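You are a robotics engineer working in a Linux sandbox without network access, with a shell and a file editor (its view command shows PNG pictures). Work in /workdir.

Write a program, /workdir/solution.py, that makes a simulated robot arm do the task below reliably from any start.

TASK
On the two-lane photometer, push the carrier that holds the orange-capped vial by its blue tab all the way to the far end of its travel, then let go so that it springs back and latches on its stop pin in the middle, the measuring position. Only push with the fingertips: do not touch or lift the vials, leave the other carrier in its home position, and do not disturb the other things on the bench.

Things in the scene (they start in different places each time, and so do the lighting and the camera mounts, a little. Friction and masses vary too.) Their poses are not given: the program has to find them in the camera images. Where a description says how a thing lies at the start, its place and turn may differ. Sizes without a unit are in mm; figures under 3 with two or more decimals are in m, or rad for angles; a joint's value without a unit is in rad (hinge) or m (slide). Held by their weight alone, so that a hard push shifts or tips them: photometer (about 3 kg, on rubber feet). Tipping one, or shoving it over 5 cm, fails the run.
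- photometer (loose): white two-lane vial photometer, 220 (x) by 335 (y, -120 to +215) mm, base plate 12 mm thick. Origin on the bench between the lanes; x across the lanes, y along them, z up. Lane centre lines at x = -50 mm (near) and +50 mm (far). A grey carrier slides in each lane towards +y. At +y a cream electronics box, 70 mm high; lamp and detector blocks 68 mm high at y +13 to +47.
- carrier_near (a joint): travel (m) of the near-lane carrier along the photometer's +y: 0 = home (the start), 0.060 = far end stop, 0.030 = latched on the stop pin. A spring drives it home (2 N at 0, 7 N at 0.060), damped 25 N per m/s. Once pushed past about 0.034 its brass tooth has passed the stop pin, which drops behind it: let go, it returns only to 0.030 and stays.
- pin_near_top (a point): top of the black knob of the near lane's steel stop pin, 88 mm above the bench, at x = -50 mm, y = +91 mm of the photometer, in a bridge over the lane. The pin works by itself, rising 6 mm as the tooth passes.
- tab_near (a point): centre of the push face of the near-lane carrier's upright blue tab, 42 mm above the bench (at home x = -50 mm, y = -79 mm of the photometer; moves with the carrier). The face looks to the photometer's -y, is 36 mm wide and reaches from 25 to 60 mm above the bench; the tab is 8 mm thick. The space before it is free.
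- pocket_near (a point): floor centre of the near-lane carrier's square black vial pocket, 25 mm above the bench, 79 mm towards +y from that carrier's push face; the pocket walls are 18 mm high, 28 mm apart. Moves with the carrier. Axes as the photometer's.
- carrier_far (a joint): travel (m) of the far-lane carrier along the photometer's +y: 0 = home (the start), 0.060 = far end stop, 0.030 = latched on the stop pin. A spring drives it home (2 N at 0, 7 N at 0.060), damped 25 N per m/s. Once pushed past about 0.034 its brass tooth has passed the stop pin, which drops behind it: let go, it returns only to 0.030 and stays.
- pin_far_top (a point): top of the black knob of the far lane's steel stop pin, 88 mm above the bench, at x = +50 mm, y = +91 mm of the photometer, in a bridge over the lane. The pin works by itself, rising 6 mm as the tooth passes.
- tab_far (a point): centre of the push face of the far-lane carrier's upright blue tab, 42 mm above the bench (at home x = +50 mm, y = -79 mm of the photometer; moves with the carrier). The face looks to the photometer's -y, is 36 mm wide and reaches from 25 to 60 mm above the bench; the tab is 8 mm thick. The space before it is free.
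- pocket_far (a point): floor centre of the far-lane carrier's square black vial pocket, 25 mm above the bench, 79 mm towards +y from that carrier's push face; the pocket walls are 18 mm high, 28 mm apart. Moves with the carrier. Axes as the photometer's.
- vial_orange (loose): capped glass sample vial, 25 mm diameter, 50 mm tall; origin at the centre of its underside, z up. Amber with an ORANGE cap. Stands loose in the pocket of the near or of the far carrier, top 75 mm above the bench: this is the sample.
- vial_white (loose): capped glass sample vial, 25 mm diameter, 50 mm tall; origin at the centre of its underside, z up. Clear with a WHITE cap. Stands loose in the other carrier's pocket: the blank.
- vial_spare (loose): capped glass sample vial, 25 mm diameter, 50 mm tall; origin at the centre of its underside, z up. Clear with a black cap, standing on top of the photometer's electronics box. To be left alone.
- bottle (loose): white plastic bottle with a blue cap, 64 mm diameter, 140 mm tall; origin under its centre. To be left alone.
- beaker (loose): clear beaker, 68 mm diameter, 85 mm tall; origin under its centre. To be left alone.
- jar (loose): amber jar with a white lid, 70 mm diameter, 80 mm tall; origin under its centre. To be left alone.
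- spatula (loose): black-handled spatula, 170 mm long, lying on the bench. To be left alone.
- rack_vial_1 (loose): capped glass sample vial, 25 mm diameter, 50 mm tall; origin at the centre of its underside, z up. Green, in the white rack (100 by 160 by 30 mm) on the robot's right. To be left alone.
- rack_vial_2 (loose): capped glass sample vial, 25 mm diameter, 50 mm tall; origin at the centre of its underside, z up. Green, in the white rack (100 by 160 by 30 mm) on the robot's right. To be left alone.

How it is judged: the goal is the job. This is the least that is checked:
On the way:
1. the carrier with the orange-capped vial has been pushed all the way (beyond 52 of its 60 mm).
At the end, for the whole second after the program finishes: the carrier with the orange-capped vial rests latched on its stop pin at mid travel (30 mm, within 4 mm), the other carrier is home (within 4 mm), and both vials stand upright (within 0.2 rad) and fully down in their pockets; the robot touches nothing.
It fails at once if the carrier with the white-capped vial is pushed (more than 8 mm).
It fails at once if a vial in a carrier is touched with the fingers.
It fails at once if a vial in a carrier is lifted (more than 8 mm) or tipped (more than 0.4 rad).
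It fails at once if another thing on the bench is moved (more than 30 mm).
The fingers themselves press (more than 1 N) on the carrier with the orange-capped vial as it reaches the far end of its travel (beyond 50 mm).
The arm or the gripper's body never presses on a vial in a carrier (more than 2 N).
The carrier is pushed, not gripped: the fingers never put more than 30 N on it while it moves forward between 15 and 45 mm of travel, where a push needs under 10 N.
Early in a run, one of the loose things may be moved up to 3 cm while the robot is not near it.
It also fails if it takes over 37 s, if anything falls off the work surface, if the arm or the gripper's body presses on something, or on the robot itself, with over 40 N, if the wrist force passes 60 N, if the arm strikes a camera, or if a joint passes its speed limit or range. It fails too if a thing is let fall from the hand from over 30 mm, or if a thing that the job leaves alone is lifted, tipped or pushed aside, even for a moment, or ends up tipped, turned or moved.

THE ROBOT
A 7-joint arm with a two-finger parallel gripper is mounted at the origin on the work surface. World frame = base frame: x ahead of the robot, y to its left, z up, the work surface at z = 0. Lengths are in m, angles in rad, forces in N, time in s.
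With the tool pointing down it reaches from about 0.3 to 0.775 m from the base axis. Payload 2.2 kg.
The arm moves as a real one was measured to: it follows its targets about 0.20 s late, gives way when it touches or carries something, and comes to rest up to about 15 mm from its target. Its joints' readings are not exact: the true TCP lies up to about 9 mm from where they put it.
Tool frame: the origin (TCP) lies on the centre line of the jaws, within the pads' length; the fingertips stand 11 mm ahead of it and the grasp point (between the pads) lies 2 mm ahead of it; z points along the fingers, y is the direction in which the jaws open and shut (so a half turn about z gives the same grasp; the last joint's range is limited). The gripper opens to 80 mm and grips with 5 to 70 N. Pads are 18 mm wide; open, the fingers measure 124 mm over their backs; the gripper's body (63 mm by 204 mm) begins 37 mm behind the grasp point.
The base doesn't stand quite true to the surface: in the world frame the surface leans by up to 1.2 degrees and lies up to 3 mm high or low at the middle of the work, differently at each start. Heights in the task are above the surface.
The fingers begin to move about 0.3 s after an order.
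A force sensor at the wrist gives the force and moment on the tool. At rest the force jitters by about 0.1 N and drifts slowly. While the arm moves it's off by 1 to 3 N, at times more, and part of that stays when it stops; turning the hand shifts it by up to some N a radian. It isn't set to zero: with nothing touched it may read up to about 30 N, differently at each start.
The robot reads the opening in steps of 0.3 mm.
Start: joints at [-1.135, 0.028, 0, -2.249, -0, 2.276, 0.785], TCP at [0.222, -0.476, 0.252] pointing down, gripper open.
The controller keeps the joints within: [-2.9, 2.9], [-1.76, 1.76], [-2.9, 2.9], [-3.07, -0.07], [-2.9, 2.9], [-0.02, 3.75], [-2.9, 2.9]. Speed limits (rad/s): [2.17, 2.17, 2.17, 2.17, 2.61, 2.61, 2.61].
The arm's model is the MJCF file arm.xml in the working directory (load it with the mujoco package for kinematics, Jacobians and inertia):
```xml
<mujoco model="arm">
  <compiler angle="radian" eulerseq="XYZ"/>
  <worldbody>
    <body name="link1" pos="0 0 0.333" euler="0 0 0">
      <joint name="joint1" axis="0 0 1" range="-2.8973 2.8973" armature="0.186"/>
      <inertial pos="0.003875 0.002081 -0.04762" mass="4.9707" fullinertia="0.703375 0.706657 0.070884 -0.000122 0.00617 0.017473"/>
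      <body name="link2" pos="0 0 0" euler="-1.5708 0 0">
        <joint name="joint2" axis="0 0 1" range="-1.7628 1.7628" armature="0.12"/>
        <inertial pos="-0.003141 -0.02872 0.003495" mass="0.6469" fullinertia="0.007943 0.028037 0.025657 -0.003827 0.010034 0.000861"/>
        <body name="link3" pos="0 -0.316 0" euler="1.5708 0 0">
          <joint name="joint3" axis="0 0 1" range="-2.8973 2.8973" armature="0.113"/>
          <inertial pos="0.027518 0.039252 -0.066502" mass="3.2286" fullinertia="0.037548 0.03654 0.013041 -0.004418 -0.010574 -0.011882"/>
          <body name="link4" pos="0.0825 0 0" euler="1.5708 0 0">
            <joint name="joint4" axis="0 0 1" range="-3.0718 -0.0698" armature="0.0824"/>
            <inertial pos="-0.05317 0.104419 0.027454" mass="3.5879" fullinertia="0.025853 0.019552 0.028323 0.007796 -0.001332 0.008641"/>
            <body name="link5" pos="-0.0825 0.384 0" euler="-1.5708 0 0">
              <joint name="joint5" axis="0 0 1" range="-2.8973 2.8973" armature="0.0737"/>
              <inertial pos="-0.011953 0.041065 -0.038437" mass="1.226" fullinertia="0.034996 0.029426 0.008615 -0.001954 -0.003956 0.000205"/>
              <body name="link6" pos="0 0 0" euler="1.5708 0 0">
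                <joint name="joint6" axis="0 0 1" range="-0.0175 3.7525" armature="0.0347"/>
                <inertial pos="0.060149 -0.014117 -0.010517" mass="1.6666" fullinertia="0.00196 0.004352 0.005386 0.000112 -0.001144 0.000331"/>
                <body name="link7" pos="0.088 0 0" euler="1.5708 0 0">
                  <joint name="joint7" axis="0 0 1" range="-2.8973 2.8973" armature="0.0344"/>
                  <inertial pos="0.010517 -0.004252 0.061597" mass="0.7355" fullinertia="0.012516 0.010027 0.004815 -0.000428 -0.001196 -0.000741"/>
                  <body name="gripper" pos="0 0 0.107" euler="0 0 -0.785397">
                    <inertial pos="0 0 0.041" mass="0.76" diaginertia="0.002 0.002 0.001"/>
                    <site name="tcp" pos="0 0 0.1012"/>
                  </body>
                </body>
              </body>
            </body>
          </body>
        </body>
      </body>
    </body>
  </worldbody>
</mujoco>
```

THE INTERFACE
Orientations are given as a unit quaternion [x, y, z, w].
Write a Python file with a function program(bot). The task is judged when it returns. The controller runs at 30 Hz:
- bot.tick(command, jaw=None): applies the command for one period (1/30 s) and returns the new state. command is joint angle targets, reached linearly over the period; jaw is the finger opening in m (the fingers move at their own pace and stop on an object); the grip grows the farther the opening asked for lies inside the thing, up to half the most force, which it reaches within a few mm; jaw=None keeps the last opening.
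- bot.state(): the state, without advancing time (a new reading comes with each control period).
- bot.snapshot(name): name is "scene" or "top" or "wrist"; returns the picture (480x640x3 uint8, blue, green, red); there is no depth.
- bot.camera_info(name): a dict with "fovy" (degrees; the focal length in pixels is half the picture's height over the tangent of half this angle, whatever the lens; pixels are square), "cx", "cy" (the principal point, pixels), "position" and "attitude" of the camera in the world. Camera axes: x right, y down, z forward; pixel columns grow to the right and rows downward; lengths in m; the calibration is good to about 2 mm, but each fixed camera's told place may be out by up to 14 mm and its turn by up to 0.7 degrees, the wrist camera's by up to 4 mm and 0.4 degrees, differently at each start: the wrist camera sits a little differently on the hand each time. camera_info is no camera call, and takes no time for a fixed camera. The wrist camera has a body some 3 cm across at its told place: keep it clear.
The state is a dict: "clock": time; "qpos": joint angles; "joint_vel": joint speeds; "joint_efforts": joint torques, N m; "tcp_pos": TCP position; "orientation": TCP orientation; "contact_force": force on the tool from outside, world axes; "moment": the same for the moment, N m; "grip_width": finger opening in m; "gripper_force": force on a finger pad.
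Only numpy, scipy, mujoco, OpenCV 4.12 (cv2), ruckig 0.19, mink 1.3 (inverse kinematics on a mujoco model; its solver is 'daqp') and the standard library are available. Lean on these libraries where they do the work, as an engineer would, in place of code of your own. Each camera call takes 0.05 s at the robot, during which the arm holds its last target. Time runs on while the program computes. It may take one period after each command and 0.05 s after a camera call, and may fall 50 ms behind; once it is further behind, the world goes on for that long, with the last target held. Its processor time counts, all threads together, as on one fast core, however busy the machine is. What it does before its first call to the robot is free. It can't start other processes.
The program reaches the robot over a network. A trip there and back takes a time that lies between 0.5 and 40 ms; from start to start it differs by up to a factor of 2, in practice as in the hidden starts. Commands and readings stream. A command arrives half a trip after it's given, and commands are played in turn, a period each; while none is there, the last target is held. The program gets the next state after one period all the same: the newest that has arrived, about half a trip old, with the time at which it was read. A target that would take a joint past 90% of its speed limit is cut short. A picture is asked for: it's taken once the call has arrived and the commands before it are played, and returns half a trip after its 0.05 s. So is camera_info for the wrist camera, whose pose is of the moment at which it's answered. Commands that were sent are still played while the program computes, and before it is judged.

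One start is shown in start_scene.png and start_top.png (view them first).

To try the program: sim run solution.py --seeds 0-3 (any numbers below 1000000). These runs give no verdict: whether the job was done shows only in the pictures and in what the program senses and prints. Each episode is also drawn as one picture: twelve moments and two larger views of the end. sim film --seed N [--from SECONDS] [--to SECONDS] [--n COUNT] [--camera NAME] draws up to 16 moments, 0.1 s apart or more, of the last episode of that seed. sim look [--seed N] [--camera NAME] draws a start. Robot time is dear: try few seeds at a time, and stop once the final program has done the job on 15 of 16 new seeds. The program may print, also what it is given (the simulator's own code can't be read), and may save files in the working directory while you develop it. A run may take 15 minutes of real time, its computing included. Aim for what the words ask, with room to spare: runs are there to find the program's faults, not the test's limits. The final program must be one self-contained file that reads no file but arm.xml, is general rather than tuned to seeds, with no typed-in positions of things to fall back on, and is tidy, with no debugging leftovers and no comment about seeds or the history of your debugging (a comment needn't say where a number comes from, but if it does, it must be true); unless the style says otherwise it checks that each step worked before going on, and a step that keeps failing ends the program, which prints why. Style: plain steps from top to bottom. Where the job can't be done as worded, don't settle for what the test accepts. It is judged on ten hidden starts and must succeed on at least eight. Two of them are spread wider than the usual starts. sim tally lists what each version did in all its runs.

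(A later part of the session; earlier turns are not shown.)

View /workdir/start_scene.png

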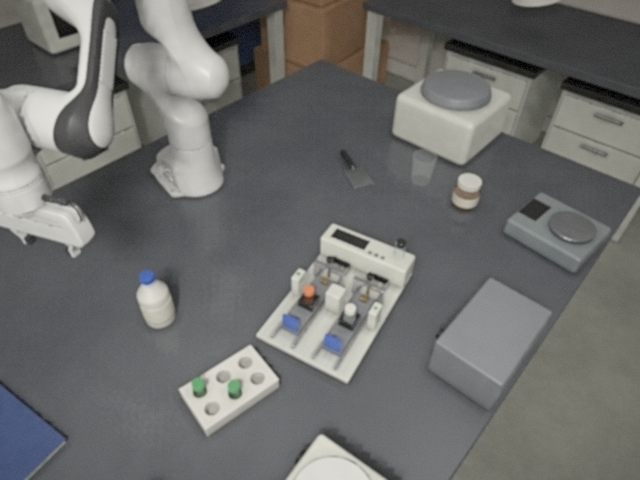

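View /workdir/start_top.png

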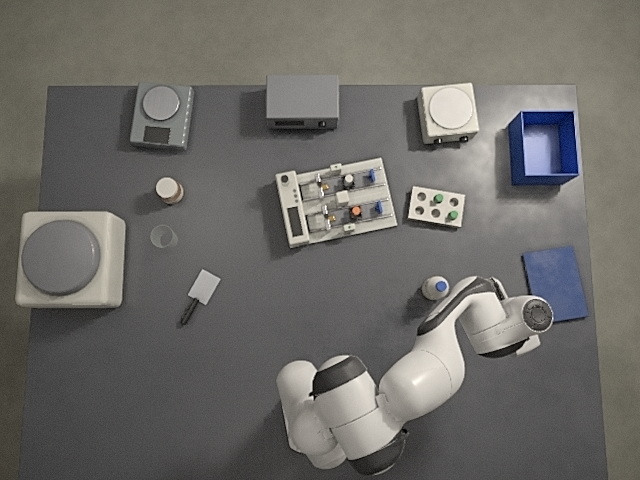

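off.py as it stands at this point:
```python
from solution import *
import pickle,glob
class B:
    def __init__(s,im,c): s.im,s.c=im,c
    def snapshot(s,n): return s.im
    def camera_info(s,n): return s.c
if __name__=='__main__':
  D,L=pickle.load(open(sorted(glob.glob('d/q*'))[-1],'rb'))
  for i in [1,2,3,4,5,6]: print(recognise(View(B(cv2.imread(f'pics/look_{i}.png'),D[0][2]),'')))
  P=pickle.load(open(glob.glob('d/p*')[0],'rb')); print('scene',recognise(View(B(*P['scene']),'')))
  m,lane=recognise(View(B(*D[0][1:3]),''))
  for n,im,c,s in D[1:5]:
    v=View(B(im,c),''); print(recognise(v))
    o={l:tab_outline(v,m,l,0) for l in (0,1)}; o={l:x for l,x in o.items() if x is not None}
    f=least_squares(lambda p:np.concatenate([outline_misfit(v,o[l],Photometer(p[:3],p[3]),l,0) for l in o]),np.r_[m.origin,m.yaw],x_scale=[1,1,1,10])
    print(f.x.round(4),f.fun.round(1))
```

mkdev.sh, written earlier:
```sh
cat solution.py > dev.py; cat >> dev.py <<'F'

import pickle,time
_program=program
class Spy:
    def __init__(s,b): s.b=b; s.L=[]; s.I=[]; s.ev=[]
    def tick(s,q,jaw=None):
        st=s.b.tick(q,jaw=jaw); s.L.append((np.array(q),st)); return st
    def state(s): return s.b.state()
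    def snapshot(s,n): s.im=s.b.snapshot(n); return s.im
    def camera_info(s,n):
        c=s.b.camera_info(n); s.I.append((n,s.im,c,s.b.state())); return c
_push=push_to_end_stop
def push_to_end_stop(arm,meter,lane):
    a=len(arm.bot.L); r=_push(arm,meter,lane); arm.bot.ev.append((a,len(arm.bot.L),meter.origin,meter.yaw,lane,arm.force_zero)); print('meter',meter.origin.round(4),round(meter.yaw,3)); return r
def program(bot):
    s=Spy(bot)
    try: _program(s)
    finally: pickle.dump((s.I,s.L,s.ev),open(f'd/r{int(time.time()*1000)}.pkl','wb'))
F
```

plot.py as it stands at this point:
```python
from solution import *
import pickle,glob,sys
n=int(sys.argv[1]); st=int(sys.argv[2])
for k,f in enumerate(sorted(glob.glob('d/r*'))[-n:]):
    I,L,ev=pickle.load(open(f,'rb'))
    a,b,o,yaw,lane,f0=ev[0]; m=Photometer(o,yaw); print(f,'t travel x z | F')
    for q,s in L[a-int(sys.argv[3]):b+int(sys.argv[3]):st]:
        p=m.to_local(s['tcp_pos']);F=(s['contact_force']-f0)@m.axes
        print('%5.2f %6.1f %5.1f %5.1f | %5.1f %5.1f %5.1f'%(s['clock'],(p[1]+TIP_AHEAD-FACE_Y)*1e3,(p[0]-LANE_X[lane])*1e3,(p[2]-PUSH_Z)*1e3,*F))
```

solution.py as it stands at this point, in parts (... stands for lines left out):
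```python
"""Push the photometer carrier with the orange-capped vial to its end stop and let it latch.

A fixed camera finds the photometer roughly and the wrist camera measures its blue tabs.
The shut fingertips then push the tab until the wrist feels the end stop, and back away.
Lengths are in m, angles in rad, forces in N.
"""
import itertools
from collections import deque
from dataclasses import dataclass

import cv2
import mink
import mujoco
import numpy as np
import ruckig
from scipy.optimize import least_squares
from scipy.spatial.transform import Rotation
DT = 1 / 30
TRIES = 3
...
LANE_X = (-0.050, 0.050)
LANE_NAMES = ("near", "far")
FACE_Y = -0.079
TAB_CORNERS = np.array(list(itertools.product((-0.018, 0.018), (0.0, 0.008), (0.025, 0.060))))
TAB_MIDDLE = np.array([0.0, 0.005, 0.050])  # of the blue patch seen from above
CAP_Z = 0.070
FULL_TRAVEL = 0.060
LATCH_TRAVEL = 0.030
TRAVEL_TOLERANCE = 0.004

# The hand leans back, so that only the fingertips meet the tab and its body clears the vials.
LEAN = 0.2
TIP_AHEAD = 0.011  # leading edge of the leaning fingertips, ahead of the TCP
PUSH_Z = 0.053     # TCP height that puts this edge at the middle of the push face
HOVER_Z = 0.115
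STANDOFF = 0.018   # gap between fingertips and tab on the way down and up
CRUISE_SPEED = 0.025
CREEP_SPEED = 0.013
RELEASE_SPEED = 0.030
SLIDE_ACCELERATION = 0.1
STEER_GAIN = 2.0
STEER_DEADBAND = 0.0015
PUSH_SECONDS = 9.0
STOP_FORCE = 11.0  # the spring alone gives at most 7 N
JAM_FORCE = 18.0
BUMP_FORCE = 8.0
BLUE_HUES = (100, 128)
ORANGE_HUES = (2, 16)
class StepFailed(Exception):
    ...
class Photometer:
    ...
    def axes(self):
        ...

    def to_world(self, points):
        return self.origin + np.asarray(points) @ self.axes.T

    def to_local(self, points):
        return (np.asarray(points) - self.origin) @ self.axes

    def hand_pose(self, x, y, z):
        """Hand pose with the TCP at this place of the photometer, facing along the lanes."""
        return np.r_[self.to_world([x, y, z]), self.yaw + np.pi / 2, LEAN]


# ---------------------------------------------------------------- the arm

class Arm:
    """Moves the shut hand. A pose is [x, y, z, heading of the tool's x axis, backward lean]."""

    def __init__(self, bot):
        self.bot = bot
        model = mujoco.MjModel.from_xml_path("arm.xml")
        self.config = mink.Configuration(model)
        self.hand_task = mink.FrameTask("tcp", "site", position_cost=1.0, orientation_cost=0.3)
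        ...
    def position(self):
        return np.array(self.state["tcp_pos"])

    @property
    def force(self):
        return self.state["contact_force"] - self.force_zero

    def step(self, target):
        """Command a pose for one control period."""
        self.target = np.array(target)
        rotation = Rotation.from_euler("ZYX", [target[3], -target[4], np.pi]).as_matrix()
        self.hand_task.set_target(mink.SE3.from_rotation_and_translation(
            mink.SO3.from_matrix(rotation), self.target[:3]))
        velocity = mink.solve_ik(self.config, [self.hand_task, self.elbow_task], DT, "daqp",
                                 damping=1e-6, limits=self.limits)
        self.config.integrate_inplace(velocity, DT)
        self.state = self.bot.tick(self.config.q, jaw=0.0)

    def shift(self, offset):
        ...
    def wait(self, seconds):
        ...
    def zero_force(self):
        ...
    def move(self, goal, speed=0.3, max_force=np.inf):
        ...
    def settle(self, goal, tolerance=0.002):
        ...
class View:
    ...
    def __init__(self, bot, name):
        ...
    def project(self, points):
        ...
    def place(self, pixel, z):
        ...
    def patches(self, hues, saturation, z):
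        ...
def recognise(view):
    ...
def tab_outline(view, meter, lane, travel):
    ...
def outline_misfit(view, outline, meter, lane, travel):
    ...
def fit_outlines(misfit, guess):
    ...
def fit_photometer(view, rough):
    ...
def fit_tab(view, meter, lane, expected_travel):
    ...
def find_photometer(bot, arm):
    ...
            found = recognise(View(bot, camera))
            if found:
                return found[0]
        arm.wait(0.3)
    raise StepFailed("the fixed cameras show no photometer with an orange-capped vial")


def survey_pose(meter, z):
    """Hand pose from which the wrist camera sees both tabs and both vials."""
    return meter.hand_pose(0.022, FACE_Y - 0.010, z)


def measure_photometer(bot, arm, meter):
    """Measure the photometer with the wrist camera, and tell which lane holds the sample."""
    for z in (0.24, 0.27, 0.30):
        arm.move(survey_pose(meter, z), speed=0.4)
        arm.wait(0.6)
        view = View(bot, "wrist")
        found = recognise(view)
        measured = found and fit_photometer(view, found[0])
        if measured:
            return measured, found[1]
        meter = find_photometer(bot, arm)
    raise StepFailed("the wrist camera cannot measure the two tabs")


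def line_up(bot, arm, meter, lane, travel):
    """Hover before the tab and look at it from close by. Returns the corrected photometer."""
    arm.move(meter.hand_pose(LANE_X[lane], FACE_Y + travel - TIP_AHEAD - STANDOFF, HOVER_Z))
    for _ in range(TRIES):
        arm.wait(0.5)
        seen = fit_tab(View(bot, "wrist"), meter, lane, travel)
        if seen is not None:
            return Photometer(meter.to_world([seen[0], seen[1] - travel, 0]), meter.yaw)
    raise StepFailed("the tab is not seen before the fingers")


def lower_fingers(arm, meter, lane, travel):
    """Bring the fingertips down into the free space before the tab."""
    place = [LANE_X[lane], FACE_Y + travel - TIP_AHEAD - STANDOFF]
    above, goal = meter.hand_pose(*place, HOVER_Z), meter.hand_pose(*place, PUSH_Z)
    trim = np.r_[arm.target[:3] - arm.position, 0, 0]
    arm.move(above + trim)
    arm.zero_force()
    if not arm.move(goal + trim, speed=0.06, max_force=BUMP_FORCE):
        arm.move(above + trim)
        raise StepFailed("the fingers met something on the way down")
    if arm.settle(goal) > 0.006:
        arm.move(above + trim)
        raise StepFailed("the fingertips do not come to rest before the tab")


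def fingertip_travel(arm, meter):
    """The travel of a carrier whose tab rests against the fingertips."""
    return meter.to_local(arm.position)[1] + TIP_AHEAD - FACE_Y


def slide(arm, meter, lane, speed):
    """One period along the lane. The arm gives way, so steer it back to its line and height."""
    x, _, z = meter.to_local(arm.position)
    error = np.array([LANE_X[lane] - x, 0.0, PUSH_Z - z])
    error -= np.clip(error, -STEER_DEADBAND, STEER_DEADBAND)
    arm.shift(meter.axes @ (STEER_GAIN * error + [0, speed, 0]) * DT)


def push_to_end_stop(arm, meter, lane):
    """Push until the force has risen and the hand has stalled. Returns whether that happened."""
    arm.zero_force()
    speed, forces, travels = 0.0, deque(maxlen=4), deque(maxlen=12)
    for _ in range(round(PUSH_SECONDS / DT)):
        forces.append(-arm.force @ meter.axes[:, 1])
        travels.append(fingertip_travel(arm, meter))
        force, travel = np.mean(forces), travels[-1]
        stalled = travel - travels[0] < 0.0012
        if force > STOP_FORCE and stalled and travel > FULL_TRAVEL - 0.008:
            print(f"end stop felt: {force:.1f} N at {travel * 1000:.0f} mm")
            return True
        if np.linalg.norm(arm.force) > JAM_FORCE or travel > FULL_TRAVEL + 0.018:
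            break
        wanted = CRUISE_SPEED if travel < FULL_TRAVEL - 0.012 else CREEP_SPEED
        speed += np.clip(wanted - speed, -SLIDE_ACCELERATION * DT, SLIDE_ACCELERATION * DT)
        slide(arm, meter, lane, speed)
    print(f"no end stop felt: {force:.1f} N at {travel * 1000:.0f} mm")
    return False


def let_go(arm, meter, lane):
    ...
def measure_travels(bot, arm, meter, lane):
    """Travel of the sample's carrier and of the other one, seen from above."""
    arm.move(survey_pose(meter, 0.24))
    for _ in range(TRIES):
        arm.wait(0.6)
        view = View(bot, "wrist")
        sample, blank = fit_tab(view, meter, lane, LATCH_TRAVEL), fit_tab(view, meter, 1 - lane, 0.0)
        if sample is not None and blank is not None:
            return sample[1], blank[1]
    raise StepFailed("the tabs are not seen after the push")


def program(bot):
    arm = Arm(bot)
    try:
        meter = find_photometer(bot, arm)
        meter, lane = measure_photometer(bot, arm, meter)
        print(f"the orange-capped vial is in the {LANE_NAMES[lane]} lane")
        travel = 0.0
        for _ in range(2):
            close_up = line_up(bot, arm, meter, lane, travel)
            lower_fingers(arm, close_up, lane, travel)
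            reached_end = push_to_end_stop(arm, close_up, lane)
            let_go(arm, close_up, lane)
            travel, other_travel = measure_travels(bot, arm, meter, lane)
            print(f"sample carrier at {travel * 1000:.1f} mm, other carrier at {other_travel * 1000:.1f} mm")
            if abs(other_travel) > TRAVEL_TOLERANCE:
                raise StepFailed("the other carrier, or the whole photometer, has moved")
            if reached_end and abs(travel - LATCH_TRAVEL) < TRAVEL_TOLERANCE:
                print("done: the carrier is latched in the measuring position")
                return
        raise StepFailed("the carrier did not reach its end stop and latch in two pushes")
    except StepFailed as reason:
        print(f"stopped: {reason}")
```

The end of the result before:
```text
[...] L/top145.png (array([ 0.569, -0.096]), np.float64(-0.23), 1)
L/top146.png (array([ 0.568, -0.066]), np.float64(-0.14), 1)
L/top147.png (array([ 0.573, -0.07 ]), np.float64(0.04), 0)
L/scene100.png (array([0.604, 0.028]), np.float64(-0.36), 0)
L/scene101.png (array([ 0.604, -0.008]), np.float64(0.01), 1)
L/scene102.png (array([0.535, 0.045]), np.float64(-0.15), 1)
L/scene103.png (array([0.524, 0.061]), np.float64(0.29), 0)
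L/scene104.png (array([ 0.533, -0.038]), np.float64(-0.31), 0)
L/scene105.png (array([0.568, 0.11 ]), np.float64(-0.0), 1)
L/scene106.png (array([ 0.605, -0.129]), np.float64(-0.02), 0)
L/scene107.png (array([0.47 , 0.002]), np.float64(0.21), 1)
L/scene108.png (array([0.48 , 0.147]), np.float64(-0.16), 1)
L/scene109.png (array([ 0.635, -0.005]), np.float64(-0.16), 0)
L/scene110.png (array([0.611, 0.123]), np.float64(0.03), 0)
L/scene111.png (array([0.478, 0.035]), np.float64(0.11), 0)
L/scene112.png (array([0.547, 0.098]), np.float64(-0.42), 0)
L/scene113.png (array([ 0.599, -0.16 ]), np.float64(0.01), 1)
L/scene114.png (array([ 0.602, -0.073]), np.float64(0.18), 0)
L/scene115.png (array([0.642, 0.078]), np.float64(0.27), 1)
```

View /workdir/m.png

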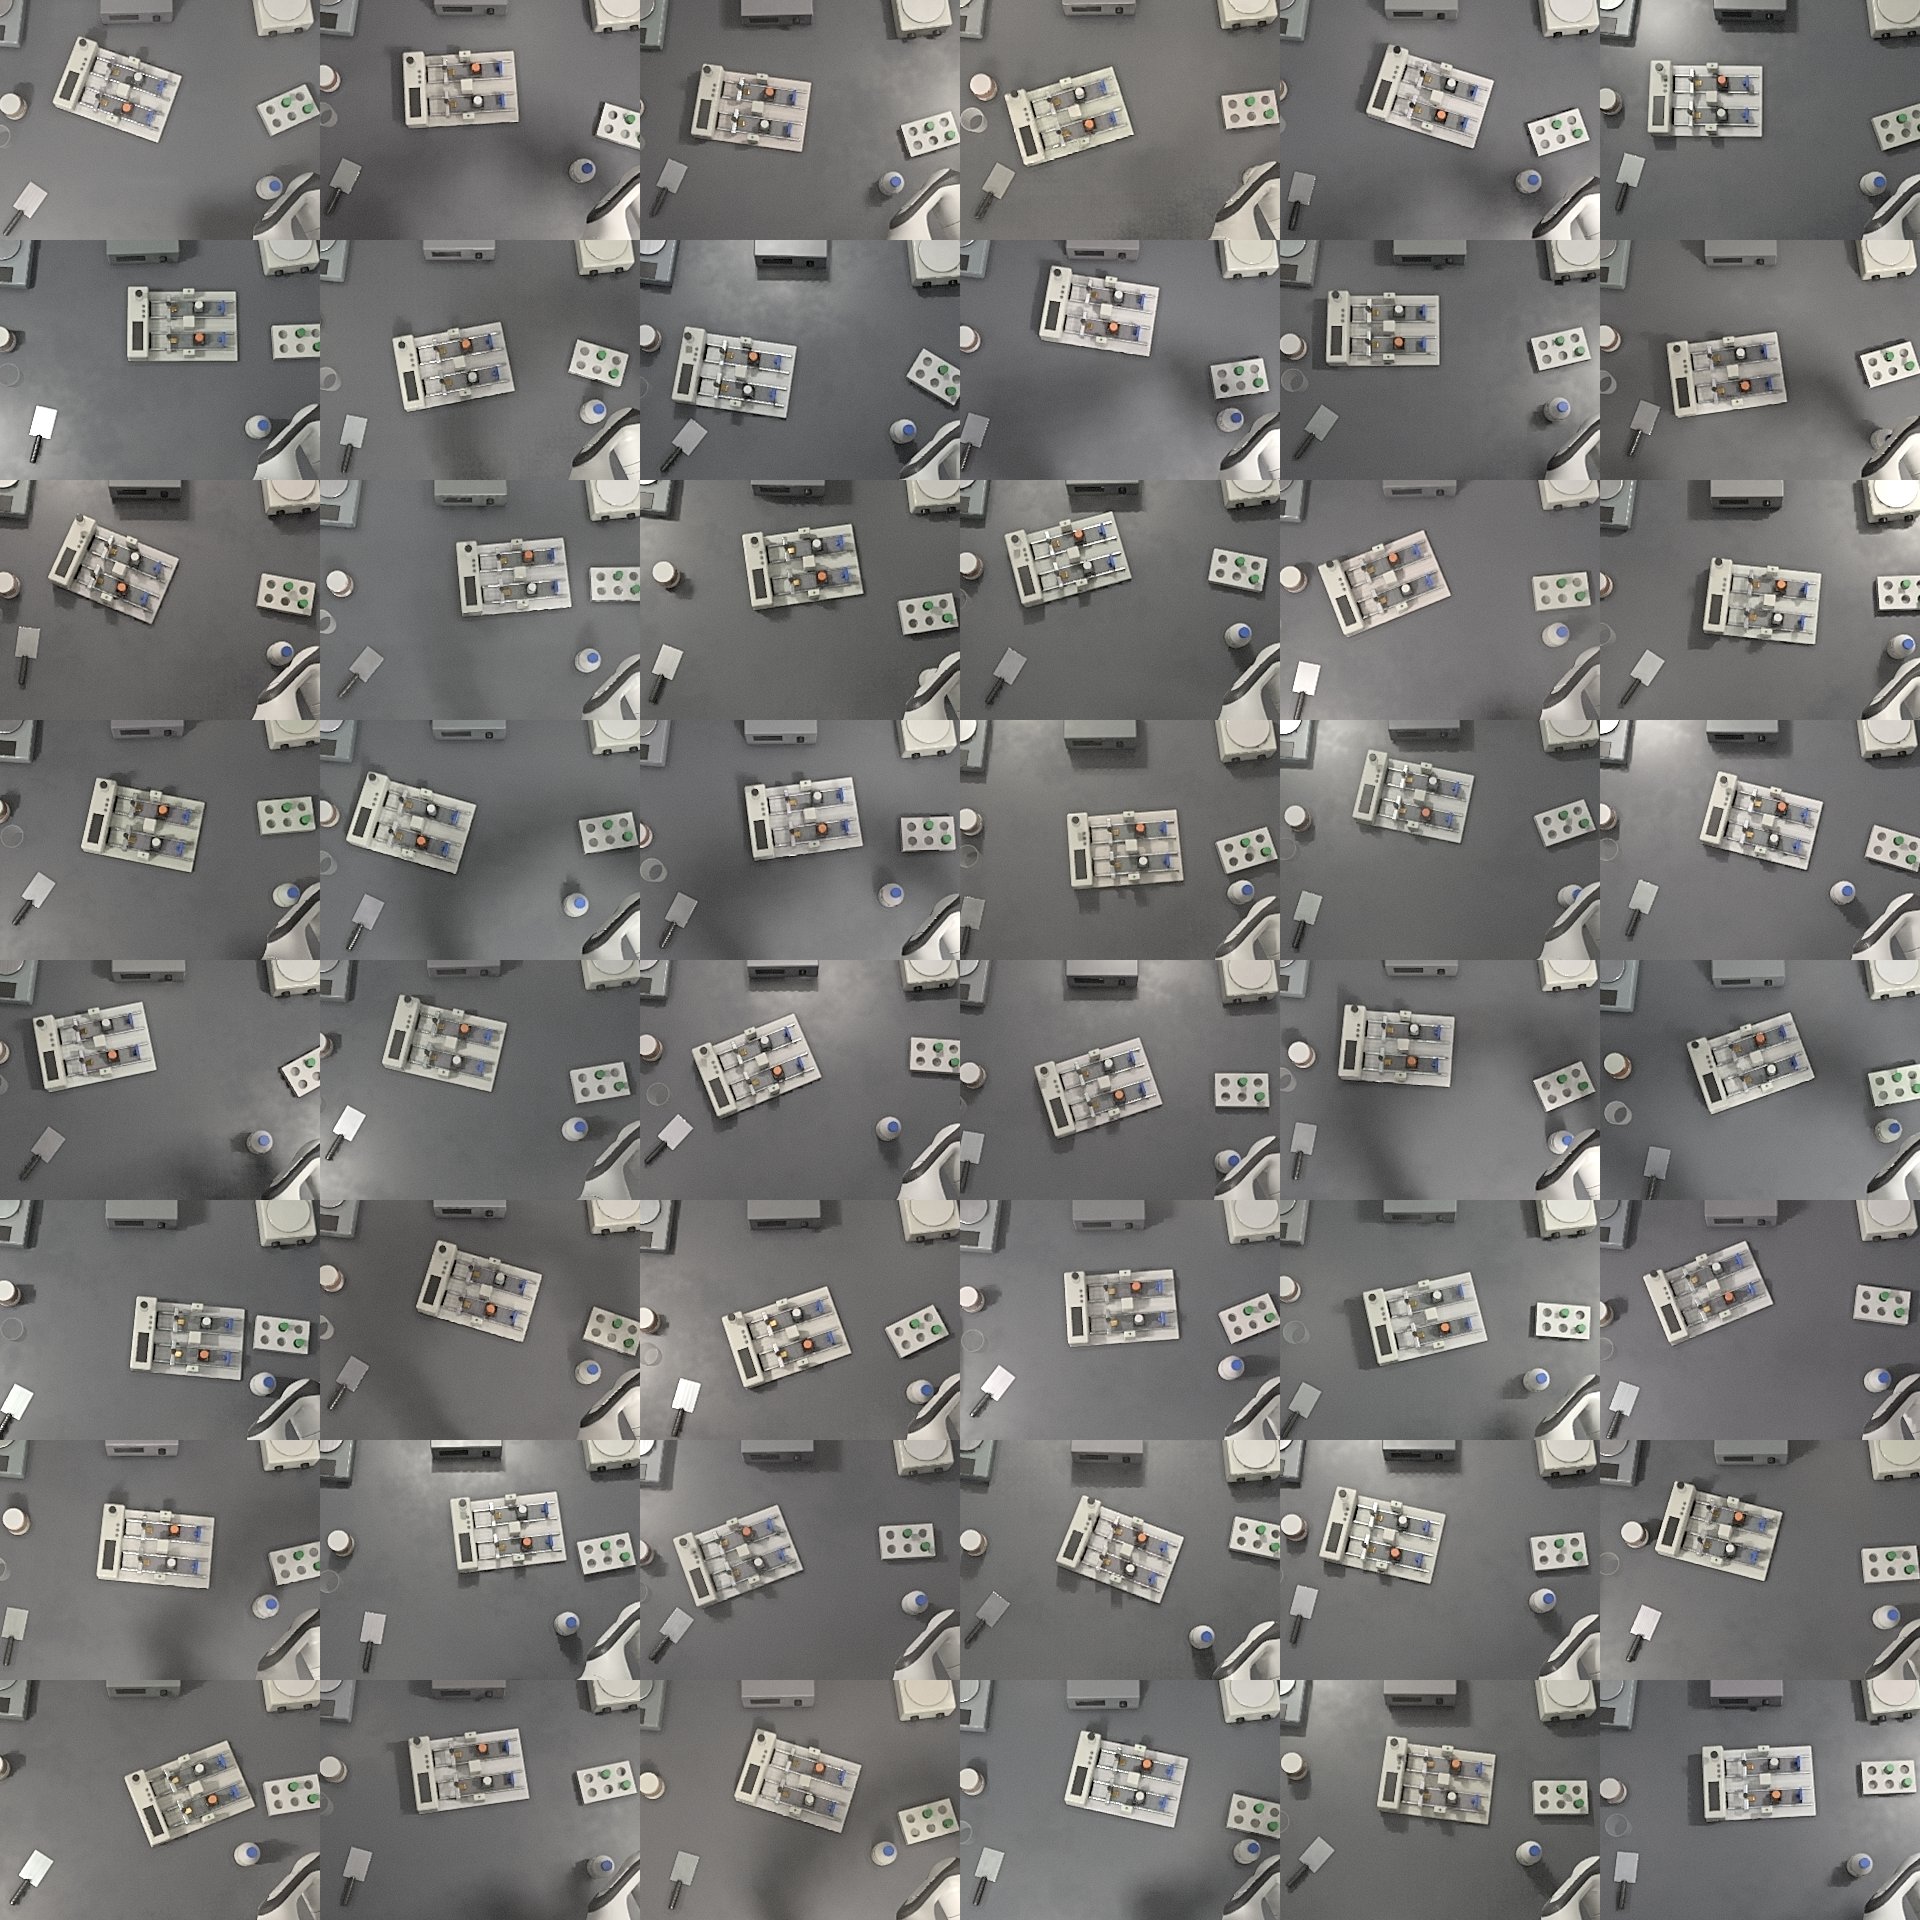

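```bash
cd /workdir; cat > off3.py <<'E'
from off import *
P=pickle.load(open(glob.glob('d/p*')[0],'rb'))
a=cv2.resize(P['top'][0][60:180,240:500],None,fx=5,fy=5,interpolation=cv2.INTER_CUBIC)
b=cv2.resize(P['scene'][0][250:480,300:560],None,fx=5,fy=5,interpolation=cv2.INTER_CUBIC)
cv2.imwrite('m.png',np.vstack([a,b]))
for f in sorted(glob.glob('L/top*')):
    v=View(B(cv2.imread(f),P['top'][1]),''); m,l=recognise(v)
    c=[m.to_local(p) for p,o in v.patches(BLUE_HUES,80,.135)]; c=[(p[:2]*1000).round() for p in c if p[1]<-.13 and p[1]>-.27]
    if c: print(f,l,c)
E
python off3.py
```

View /workdir/m.png

```text
L/top106.png 0 [array([-312., -170.])]
L/top113.png 1 [array([-275., -142.])]
L/top120.png 0 [array([-270., -176.])]
L/top123.png 1 [array([-151., -240.])]
L/top126.png 0 [array([-330., -241.])]
L/top127.png 0 [array([-332., -240.])]
L/top129.png 1 [array([-332., -264.])]
L/top130.png 0 [array([-118., -183.])]
L/top132.png 0 [array([-283., -269.])]
L/top133.png 1 [array([-211., -260.])]
L/top134.png 0 [array([-261., -226.])]
L/top139.png 1 [array([-161., -269.])]
L/top144.png 1 [array([-132., -259.])]
L/top146.png 1 [array([-183., -249.])]
L/top147.png 0 [array([-266., -233.])]
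```

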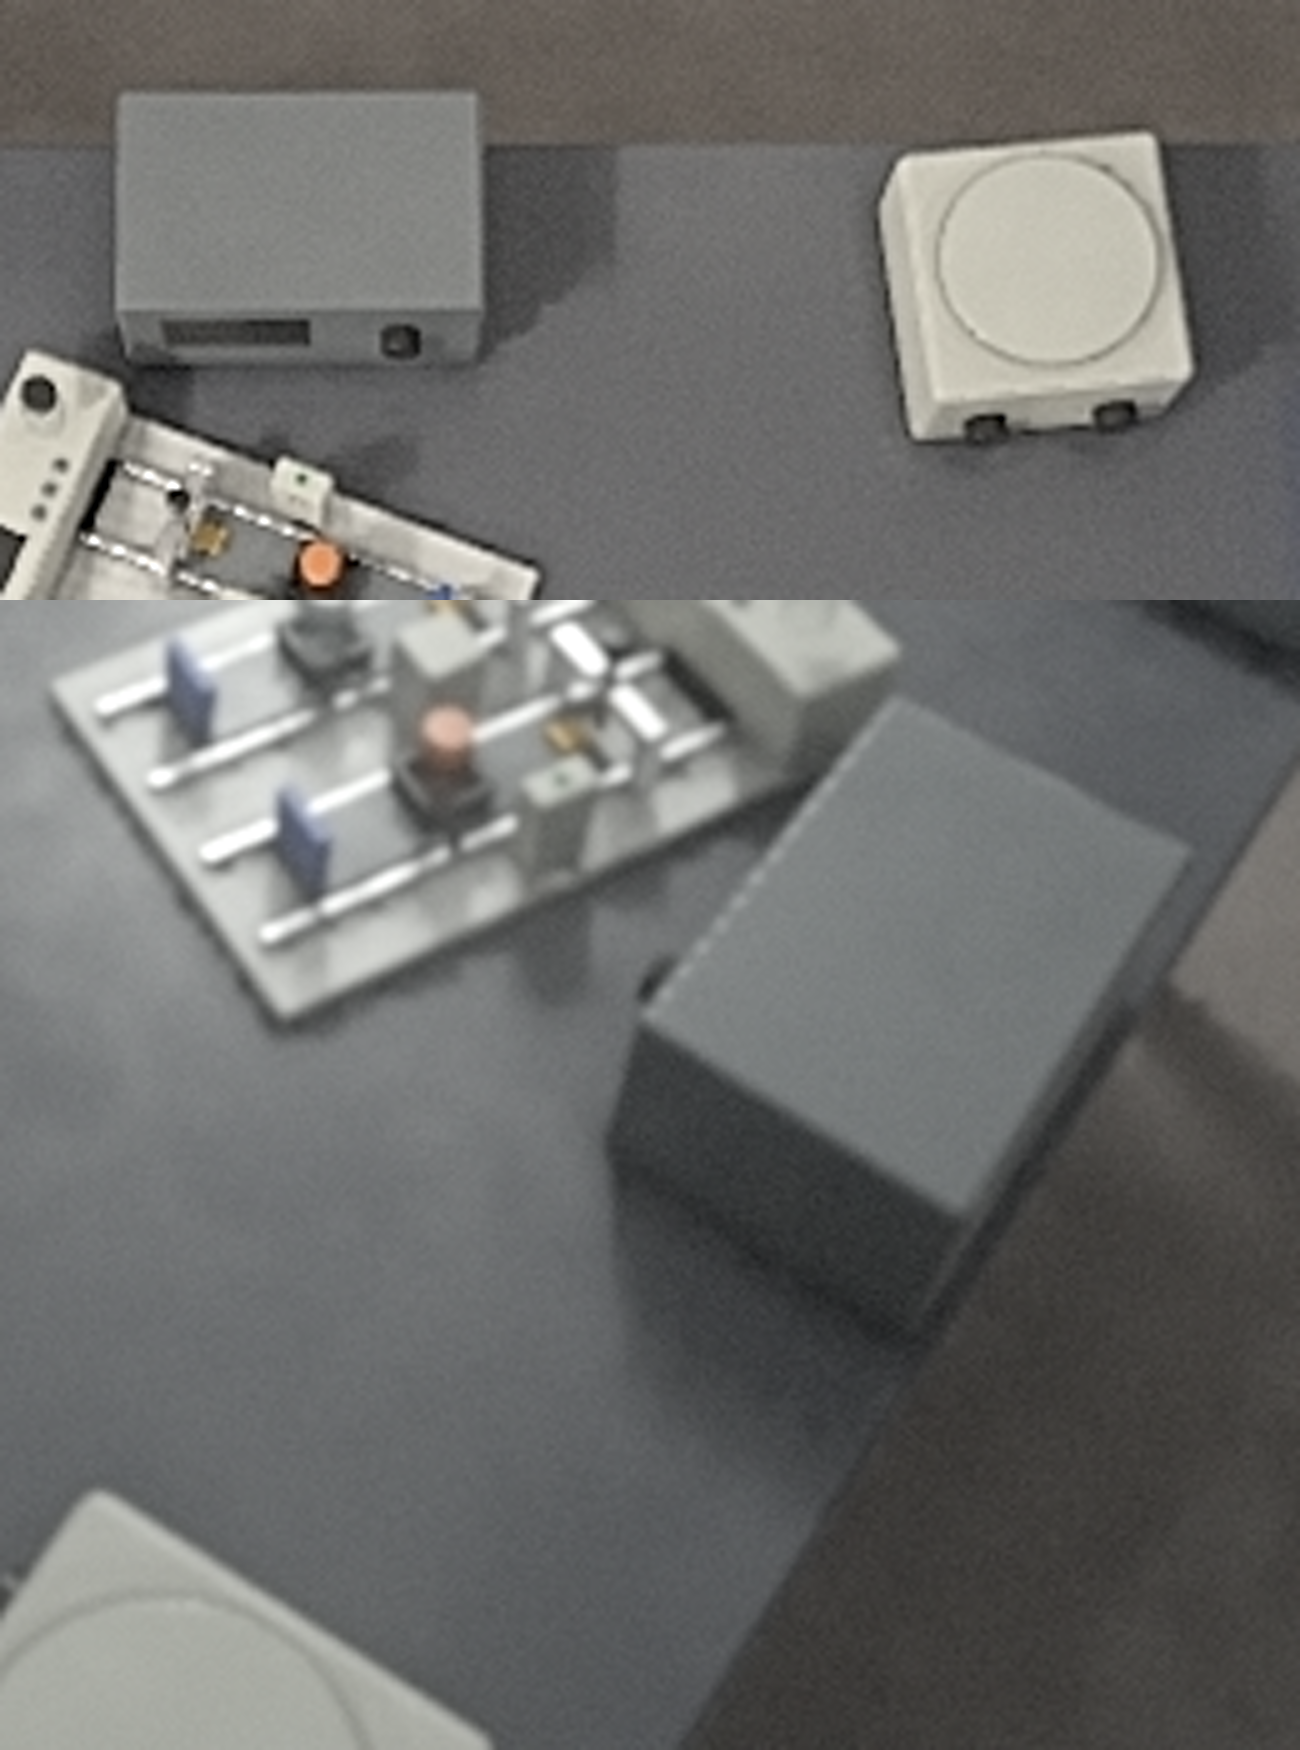

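```bash
cd /workdir; cat > off3.py <<'E'
from off import *
P=pickle.load(open(glob.glob('d/p*')[0],'rb'))
t=View(B(*P['top']),''); s=View(B(*P['scene']),'')
for a,b in [((483,308),(643,1020)),((117,308),(895,697)),((478,92),(965,1213))]:
    a=np.array(a)/5+(240,60)-.4; b=(np.array(b)-(0,600))/5+(300,250)-.4
    f=least_squares(lambda p:np.r_[t.project(p)-a,s.project(p)-b],[.8,0,.1]); print(f.x.round(3),f.fun.round(1))
print(t.place(np.array([478,362])/5+(240,60),0), s.place(np.array([607,545])/5+(300,250),0))
print(t.place(np.array([915,440])/5+(240,60),0))
E
python off3.py
```

```text
[ 0.825 -0.082  0.117] [ 0.2  0.2  0.2 -0. ]
[0.826 0.133 0.122] [ 0.3  0.5  0.4 -0.1]
[ 0.96  -0.082  0.118] [ 0.3  0.5  0.3 -0.1]
[ 0.8329298  -0.08232307  0.        ] [ 0.81974308 -0.0643419   0.        ]
[ 0.77722706 -0.35451095  0.        ]
```

```bash
cd /workdir; python - <<'E'
s=open('solution.py').read()
def rep(a,b):
    global s
    assert s.count(a)==1,a
    s=s.replace(a,b)
rep("The shut fingertips then push the tab until the wrist feels the end stop, and back away.","One fingertip then pushes the tab until the wrist feels the end stop, and backs away.")
a=s.index("# The hand leans back"); b=s.index("CRUISE_SPEED =")
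s=s[:a]+'''# The hand pushes half open, with its outer finger. That keeps its wide body over the photometer,
# clear of tall neighbours, while the idle finger runs between the lanes. It leans back so that only
# the fingertip meets the tab. In the near lane it also turns its outer end away from the bottle.
JAW = 0.040
FINGERTIPS = np.array([[0.009, -0.027, 0.011], [0.009, 0.027, 0.011]])  # per lane, in the tool frame
TWISTS = (-0.2, 0.0)
LEAN = 0.12
PUSH_Z = 0.044     # fingertip height on the push face
HOVER_Z = 0.115    # fingertip height for the close look
SURVEY_Z = 0.24    # TCP height for a look at both lanes
STANDOFF = 0.015   # gap between fingertip and tab on the way down
'''+s[b:]
a=s.index("    def hand_pose"); b=s.index("# ---------------------------------------------------------------- the arm")
s=s[:a]+'''    def survey_pose(self, z):
        """Hand pose from which the wrist camera sees both tabs and both vials."""
        return np.r_[self.to_world([0.022, FACE_Y + 0.015, z]), self.yaw + np.pi / 2, LEAN]

    def push_pose(self, lane, travel, z):
        """Hand pose with the pushing fingertip where this lane's push face is at this travel."""
        heading = self.yaw + np.pi / 2 + TWISTS[lane]
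        fingertip = self.to_world([LANE_X[lane], FACE_Y + travel, z])
        return np.r_[fingertip - hand_rotation(heading, LEAN) @ FINGERTIPS[lane], heading, LEAN]


'''+s[b:]
rep('''class Arm:
    """Moves the shut hand.''','''def hand_rotation(heading, lean):
    return Rotation.from_euler("ZYX", [heading, -lean, np.pi]).as_matrix()


class Arm:
    """Moves the hand.''')
rep('''        rotation = Rotation.from_euler("ZYX", [target[3], -target[4], np.pi]).as_matrix()
''','')
rep("from_matrix(rotation), self","from_matrix(hand_rotation(*self.target[3:])), self")
rep("jaw=0.0)","jaw=JAW)")
rep('''    def step(self, target):''','''    def tool_point(self, point):
        return self.position + Rotation.from_quat(self.state["orientation"]).apply(point)

    def step(self, target):''')
a=s.index("def survey_pose(meter"); b=s.index("def measure_photometer")
s=s[:a]+s[b:]
rep("for z in (0.24, 0.27, 0.30):\n        arm.move(survey_pose(meter, z), speed=0.4)","for attempt in range(TRIES):\n        arm.move(meter.survey_pose(SURVEY_Z + 0.03 * attempt), speed=0.4)")
rep("arm.move(meter.hand_pose(LANE_X[lane], FACE_Y + travel - TIP_AHEAD - STANDOFF, HOVER_Z))","arm.move(meter.push_pose(lane, travel - STANDOFF, HOVER_Z))")
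rep('''    place = [LANE_X[lane], FACE_Y + travel - TIP_AHEAD - STANDOFF]
    above, goal = meter.hand_pose(*place, HOVER_Z), meter.hand_pose(*place, PUSH_Z)
''','''    if abs(arm.state["grip_width"] - JAW) > 0.003:
        raise StepFailed("the fingers are not at their pushing width")
    above, goal = (meter.push_pose(lane, travel - STANDOFF, z) for z in (HOVER_Z, PUSH_Z))
''')
a=s.index("def fingertip_travel"); b=s.index("    error -= np.clip")
s=s[:a]+'''def fingertip(arm, meter, lane):
    """The pushing fingertip's (sideways error, travel along the lane, height error)."""
    return meter.to_local(arm.tool_point(FINGERTIPS[lane])) - [LANE_X[lane], FACE_Y, PUSH_Z]


def slide(arm, meter, lane, speed):
    """One period along the lane. The arm gives way, so steer it back to its line and height."""
    error = fingertip(arm, meter, lane) * [1, 0, 1]
'''+s[b:]
rep("(STEER_GAIN * error + [0, speed, 0])","([0, speed, 0] - STEER_GAIN * error)")
s=s.replace("fingertip_travel(arm, meter)","fingertip(arm, meter, lane)[1]")
rep("arm.move(survey_pose(meter, 0.24))","arm.move(meter.survey_pose(SURVEY_Z))")
rep("close_up = line_up","meter = line_up"); s=s.replace("close_up","meter")
rep("abs(travel - LATCH_TRAVEL) <","abs(travel - other_travel - LATCH_TRAVEL) <")
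rep("speed=0.06, max","speed=0.07, max")
open('solution.py','w').write(s)
p=open('plot.py').read()
p=p.replace("p=m.to_local(s['tcp_pos'])","p=m.to_local(s['tcp_pos']+Rotation.from_quat(s['orientation']).apply(FINGERTIPS[lane]))").replace("+TIP_AHEAD","")
open('plot.py','w').write(p)
E
sh mkdev.sh; sim run dev.py --seeds 130;sim run dev.py --seeds 115; python plot.py 2 7 110
```

```text
seed 130: ran (22.03 s)
  peaks (forces smoothed over 0.04 s; joint_speed as a share of its limit): {'wrist_N': 10.21, 'joint_speed': 0.37}
  printed:
    the orange-capped vial is in the near lane
    no end stop felt: 10.3 N at 78 mm
    meter [ 4.644e-01 -1.737e-01 -2.000e-04] -0.039
    sample carrier at 42.4 mm, other carrier at 8.9 mm
    stopped: the other carrier, or the whole photometer, has moved
seed 130 drawn, picture: /workdir/pics/film_6_130.png
1 run
seed 115: ran (22.82 s)
  peaks (forces smoothed over 0.04 s; joint_speed as a share of its limit): {'wrist_N': 12.76, 'joint_speed': 0.33}
  printed:
    the orange-capped vial is in the far lane
    no end stop felt: 11.9 N at 78 mm
    meter [ 0.6322  0.0835 -0.0053] 0.292
    sample carrier at 48.4 mm, other carrier at 17.8 mm
    stopped: the other carrier, or the whole photometer, has moved
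seed 115 drawn, picture: /workdir/pics/film_7_115.png
1 run
d/r1799218971763.pkl t travel x z | F
 4.58    5.5  15.2 113.7 |   0.4   0.3  -0.5
 4.81  -14.1   2.6  76.3 |  -0.4  -1.0  -0.8
 5.04  -17.2   0.8  68.0 |  -0.2  -0.4   0.4
 5.28  -17.4   1.1  68.1 |  -0.1  -0.2  -0.0
 5.65  -17.4   1.1  68.1 |   0.1  -0.2   0.0
 5.88  -17.4   1.1  68.1 |   0.0  -0.3   0.1
 6.12  -17.4   1.1  68.1 |   0.0  -0.3   0.0
 6.35  -17.4   1.1  68.1 |   0.1  -0.2  -0.0
 6.58  -17.1   1.0  62.1 |  -0.2  -0.4   0.7
 6.82  -16.6  -0.2  45.1 |   0.1  -0.1  -0.1
 7.05  -15.7  -1.5  27.8 |   0.2   0.2  -0.3
 7.28  -14.7  -3.1  12.0 |  -0.5  -0.4  -0.1
 7.52  -14.0  -4.3   3.4 |   0.1  -0.3  -0.1
 7.75  -14.6  -3.4   3.6 |   0.1  -0.3  -0.1
 7.98  -14.7  -3.1   3.8 |  -0.1  -0.2  -0.1
 8.22  -14.6  -1.1   2.7 |  -0.1  -0.3  -0.1
 8.45  -14.7  -0.3   1.6 |  -0.0  -0.1  -0.1
 8.68  -14.7  -0.1   1.5 |   0.0   0.0   0.0
 8.92  -14.1   0.3   1.5 |   0.2  -0.2   0.1
 9.15  -10.3   2.6   1.5 |   0.0  -0.3  -0.0
 9.38   -5.5   5.0   1.1 |   0.1  -0.3  -0.1
 9.62   -0.4   4.7  -0.9 |   0.3  -0.2  -0.1
 9.85    2.8   4.3  -2.6 |  -0.1  -2.1   2.0
10.08    4.3   4.4  -2.7 |   0.1  -2.9   1.7
10.32    9.0   4.5  -2.6 |   0.7  -3.5   1.2
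10.55   13.4   4.7  -2.5 |   1.7  -4.2   0.2
10.78   17.4   4.8  -2.4 |   2.5  -5.1   0.0
11.02   22.3   5.0  -2.3 |   3.1  -6.1  -0.9
11.25   27.3   4.7  -2.2 |   3.6  -5.1  -0.9
11.48   34.7   3.4  -1.9 |   4.3  -5.9  -2.2
11.72   39.2   3.1  -1.8 |   4.6  -6.2  -1.7
11.95   44.0   3.1  -1.7 |   4.9  -6.6  -2.0
12.18   49.2   3.3  -1.6 |   5.0  -6.7  -1.5
12.42   54.1   2.9  -1.4 |   5.4  -7.5  -2.3
12.65   57.3   2.4  -1.2 |   5.6  -7.2  -2.0
12.88   59.8   2.1  -1.1 |   5.9  -7.3  -2.2
13.12   62.5   2.2  -1.1 |   5.8  -7.7  -2.0
13.35   65.3   1.3  -1.1 |   5.0  -7.6  -1.6
13.58   68.2  -0.6  -1.1 |   4.0  -8.1  -1.5
13.82   70.4  -1.7  -1.1 |   3.7  -8.7  -0.9
14.05   72.5  -2.7  -1.1 |   3.0  -9.2  -1.1
14.28   74.7  -3.5  -1.1 |   2.5  -9.7  -1.0
14.52   76.8  -4.1  -1.1 |   1.7 -10.0  -0.8
14.75   79.0  -4.6  -1.1 |   1.0 -10.3  -0.1
14.98   80.0  -4.7  -1.1 |   0.8  -9.6  -0.3
15.22   79.8  -4.8  -1.1 |   1.6  -7.3  -0.5
15.45   78.8  -4.9  -1.0 |   1.9  -6.3  -2.5
15.68   74.9  -5.3  -0.6 |   1.9  -5.6  -5.1
15.92   69.5  -5.6  -0.6 |   0.2  -5.2  -3.8
16.15   64.4  -5.9  -0.7 |  -1.1  -5.0  -3.5
16.38   59.1  -6.2  -0.7 |  -2.2  -4.4  -2.5
16.62   53.3  -6.2  -0.6 |  -2.9  -3.7  -2.3
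16.85   47.6  -2.9   1.0 |  -0.2  -0.0  -0.5
17.08   45.3   4.5   4.3 |   0.1  -0.2  -0.1
17.32   39.3   4.8   3.6 |   0.3   0.0  -0.1
17.55   31.7   2.9   1.9 |   0.0  -0.1  -0.3
17.78   24.8   1.8   1.2 |   0.2  -0.1  -0.0
18.02   18.0   1.5   1.3 |   0.3   0.1  -0.2
18.25   12.8   1.4   1.6 |  -0.1  -0.3  -0.2
d/r1799219009960.pkl t travel x z | F
 4.81    3.1 -12.1 113.5 |  -0.0   0.1  -0.7
 5.04  -11.6  -9.8  73.8 |   0.0  -0.8  -0.9
 5.28  -15.0  -6.0  66.0 |   0.1  -0.0  -0.1
 5.51  -15.8  -3.6  68.6 |   0.3   0.3   0.2
 5.86  -15.8  -3.5  68.7 |  -0.0   0.2  -0.0
 6.09  -16.3  -2.1  70.2 |   0.0   0.0   0.5
 6.33  -16.8  -0.6  71.6 |   0.2   0.0   0.4
 6.56  -16.7  -0.9  70.3 |   0.1  -0.1   0.5
 6.79  -16.0  -2.7  59.7 |  -0.3  -0.1  -0.0
 7.03  -16.1  -3.5  42.1 |   0.2   0.0   0.0
 7.26  -16.4  -3.7  25.5 |   0.3  -0.4   0.3
 7.49  -16.4  -3.8   9.8 |  -0.1  -0.2   0.1
 7.72  -16.5  -3.4   0.0 |  -0.1   0.4  -0.2
 7.96  -16.9  -2.1   0.5 |   0.4   0.0   0.2
 8.19  -17.0  -1.6   0.9 |   0.2  -0.0   0.1
 8.43  -15.5  -0.5   0.6 |   0.2   0.1   0.2
 8.66  -15.0  -0.1   0.2 |   0.0  -0.0  -0.0
 8.89  -15.0   0.0   0.2 |   0.1  -0.0   0.1
 9.12  -14.2   0.3   0.2 |   0.1  -0.3   0.0
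 9.36   -9.2   1.8   0.3 |   0.3   0.1   0.0
 9.59   -3.2   3.6   0.4 |   0.4   0.2   0.1
 9.82   -0.6   4.4   0.2 |  -1.2  -1.7   1.5
10.06    0.7   4.9  -0.4 |  -1.1  -2.6   2.5
10.29    5.1   5.6  -1.7 |  -1.1  -3.0   2.7
10.53    9.5   5.8  -1.8 |   0.1  -4.0   2.8
10.76   13.3   5.9  -1.8 |   1.5  -4.8   1.9
10.99   18.3   6.0  -1.8 |   2.6  -5.3   1.3
11.22   23.5   6.0  -1.8 |   3.6  -5.2   0.8
11.46   30.9   5.4  -2.0 |   4.6  -5.2   0.4
11.69   35.3   4.8  -2.0 |   5.1  -5.6   0.3
11.93   39.9   3.7  -2.0 |   5.6  -6.1   0.0
12.16   45.0   2.9  -2.0 |   6.0  -6.6  -0.5
12.39   50.0   2.5  -1.9 |   6.4  -6.7  -0.4
12.62   54.7   2.5  -1.9 |   6.2  -7.1  -0.7
12.86   57.5   1.9  -1.8 |   6.6  -7.4  -1.2
13.09   60.0   1.8  -1.8 |   6.8  -7.3  -1.0
13.32   60.3   1.8  -1.8 |   7.0  -8.9  -1.1
13.56   60.4   1.8  -1.8 |   7.0 -10.0  -1.3
13.79   62.0   1.0  -1.8 |   5.6 -10.1  -1.0
14.03   65.0  -0.5  -1.8 |   5.1 -10.3  -0.8
14.26   67.3  -1.4  -1.8 |   4.7 -10.5  -0.7
14.49   69.5  -2.2  -1.8 |   4.2 -11.0  -0.8
14.72   72.0  -2.9  -1.8 |   3.7 -11.2  -0.5
14.96   74.4  -3.4  -1.8 |   3.1 -11.4  -0.3
15.19   76.7  -3.7  -1.8 |   2.6 -11.7   0.1
15.43   79.2  -3.8  -1.8 |   1.8 -11.8  -0.0
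15.66   80.4  -3.8  -1.8 |   1.3 -10.6   0.3
15.89   80.2  -3.8  -1.8 |   1.8  -8.4   0.2
16.12   80.0  -3.9  -1.8 |   2.3  -6.2   0.1
16.36   77.4  -4.0  -1.6 |   4.3  -5.5  -2.4
16.59   71.8  -4.5  -1.3 |   3.5  -5.1  -2.9
16.82   66.0  -5.1  -0.9 |   2.8  -4.6  -3.1
17.06   60.2  -5.3  -0.7 |   1.5  -3.9  -3.2
17.29   54.5  -5.4  -0.7 |   0.6  -3.6  -2.6
17.52   48.8  -5.4  -0.7 |  -0.3  -1.2  -1.0
17.76   48.0  -2.4   3.0 |   0.0   0.5   0.0
17.99   43.4  -0.4   4.4 |   0.1   0.2   0.3
18.23   35.5  -0.6   2.7 |  -0.0   0.1   0.2
18.46   28.5  -0.6   1.4 |   0.2   0.3  -0.1
18.69   21.8  -0.4   1.2 |  -0.2   0.4   0.1
18.93   15.1  -0.3   1.4 |   0.1   0.0   0.3
```

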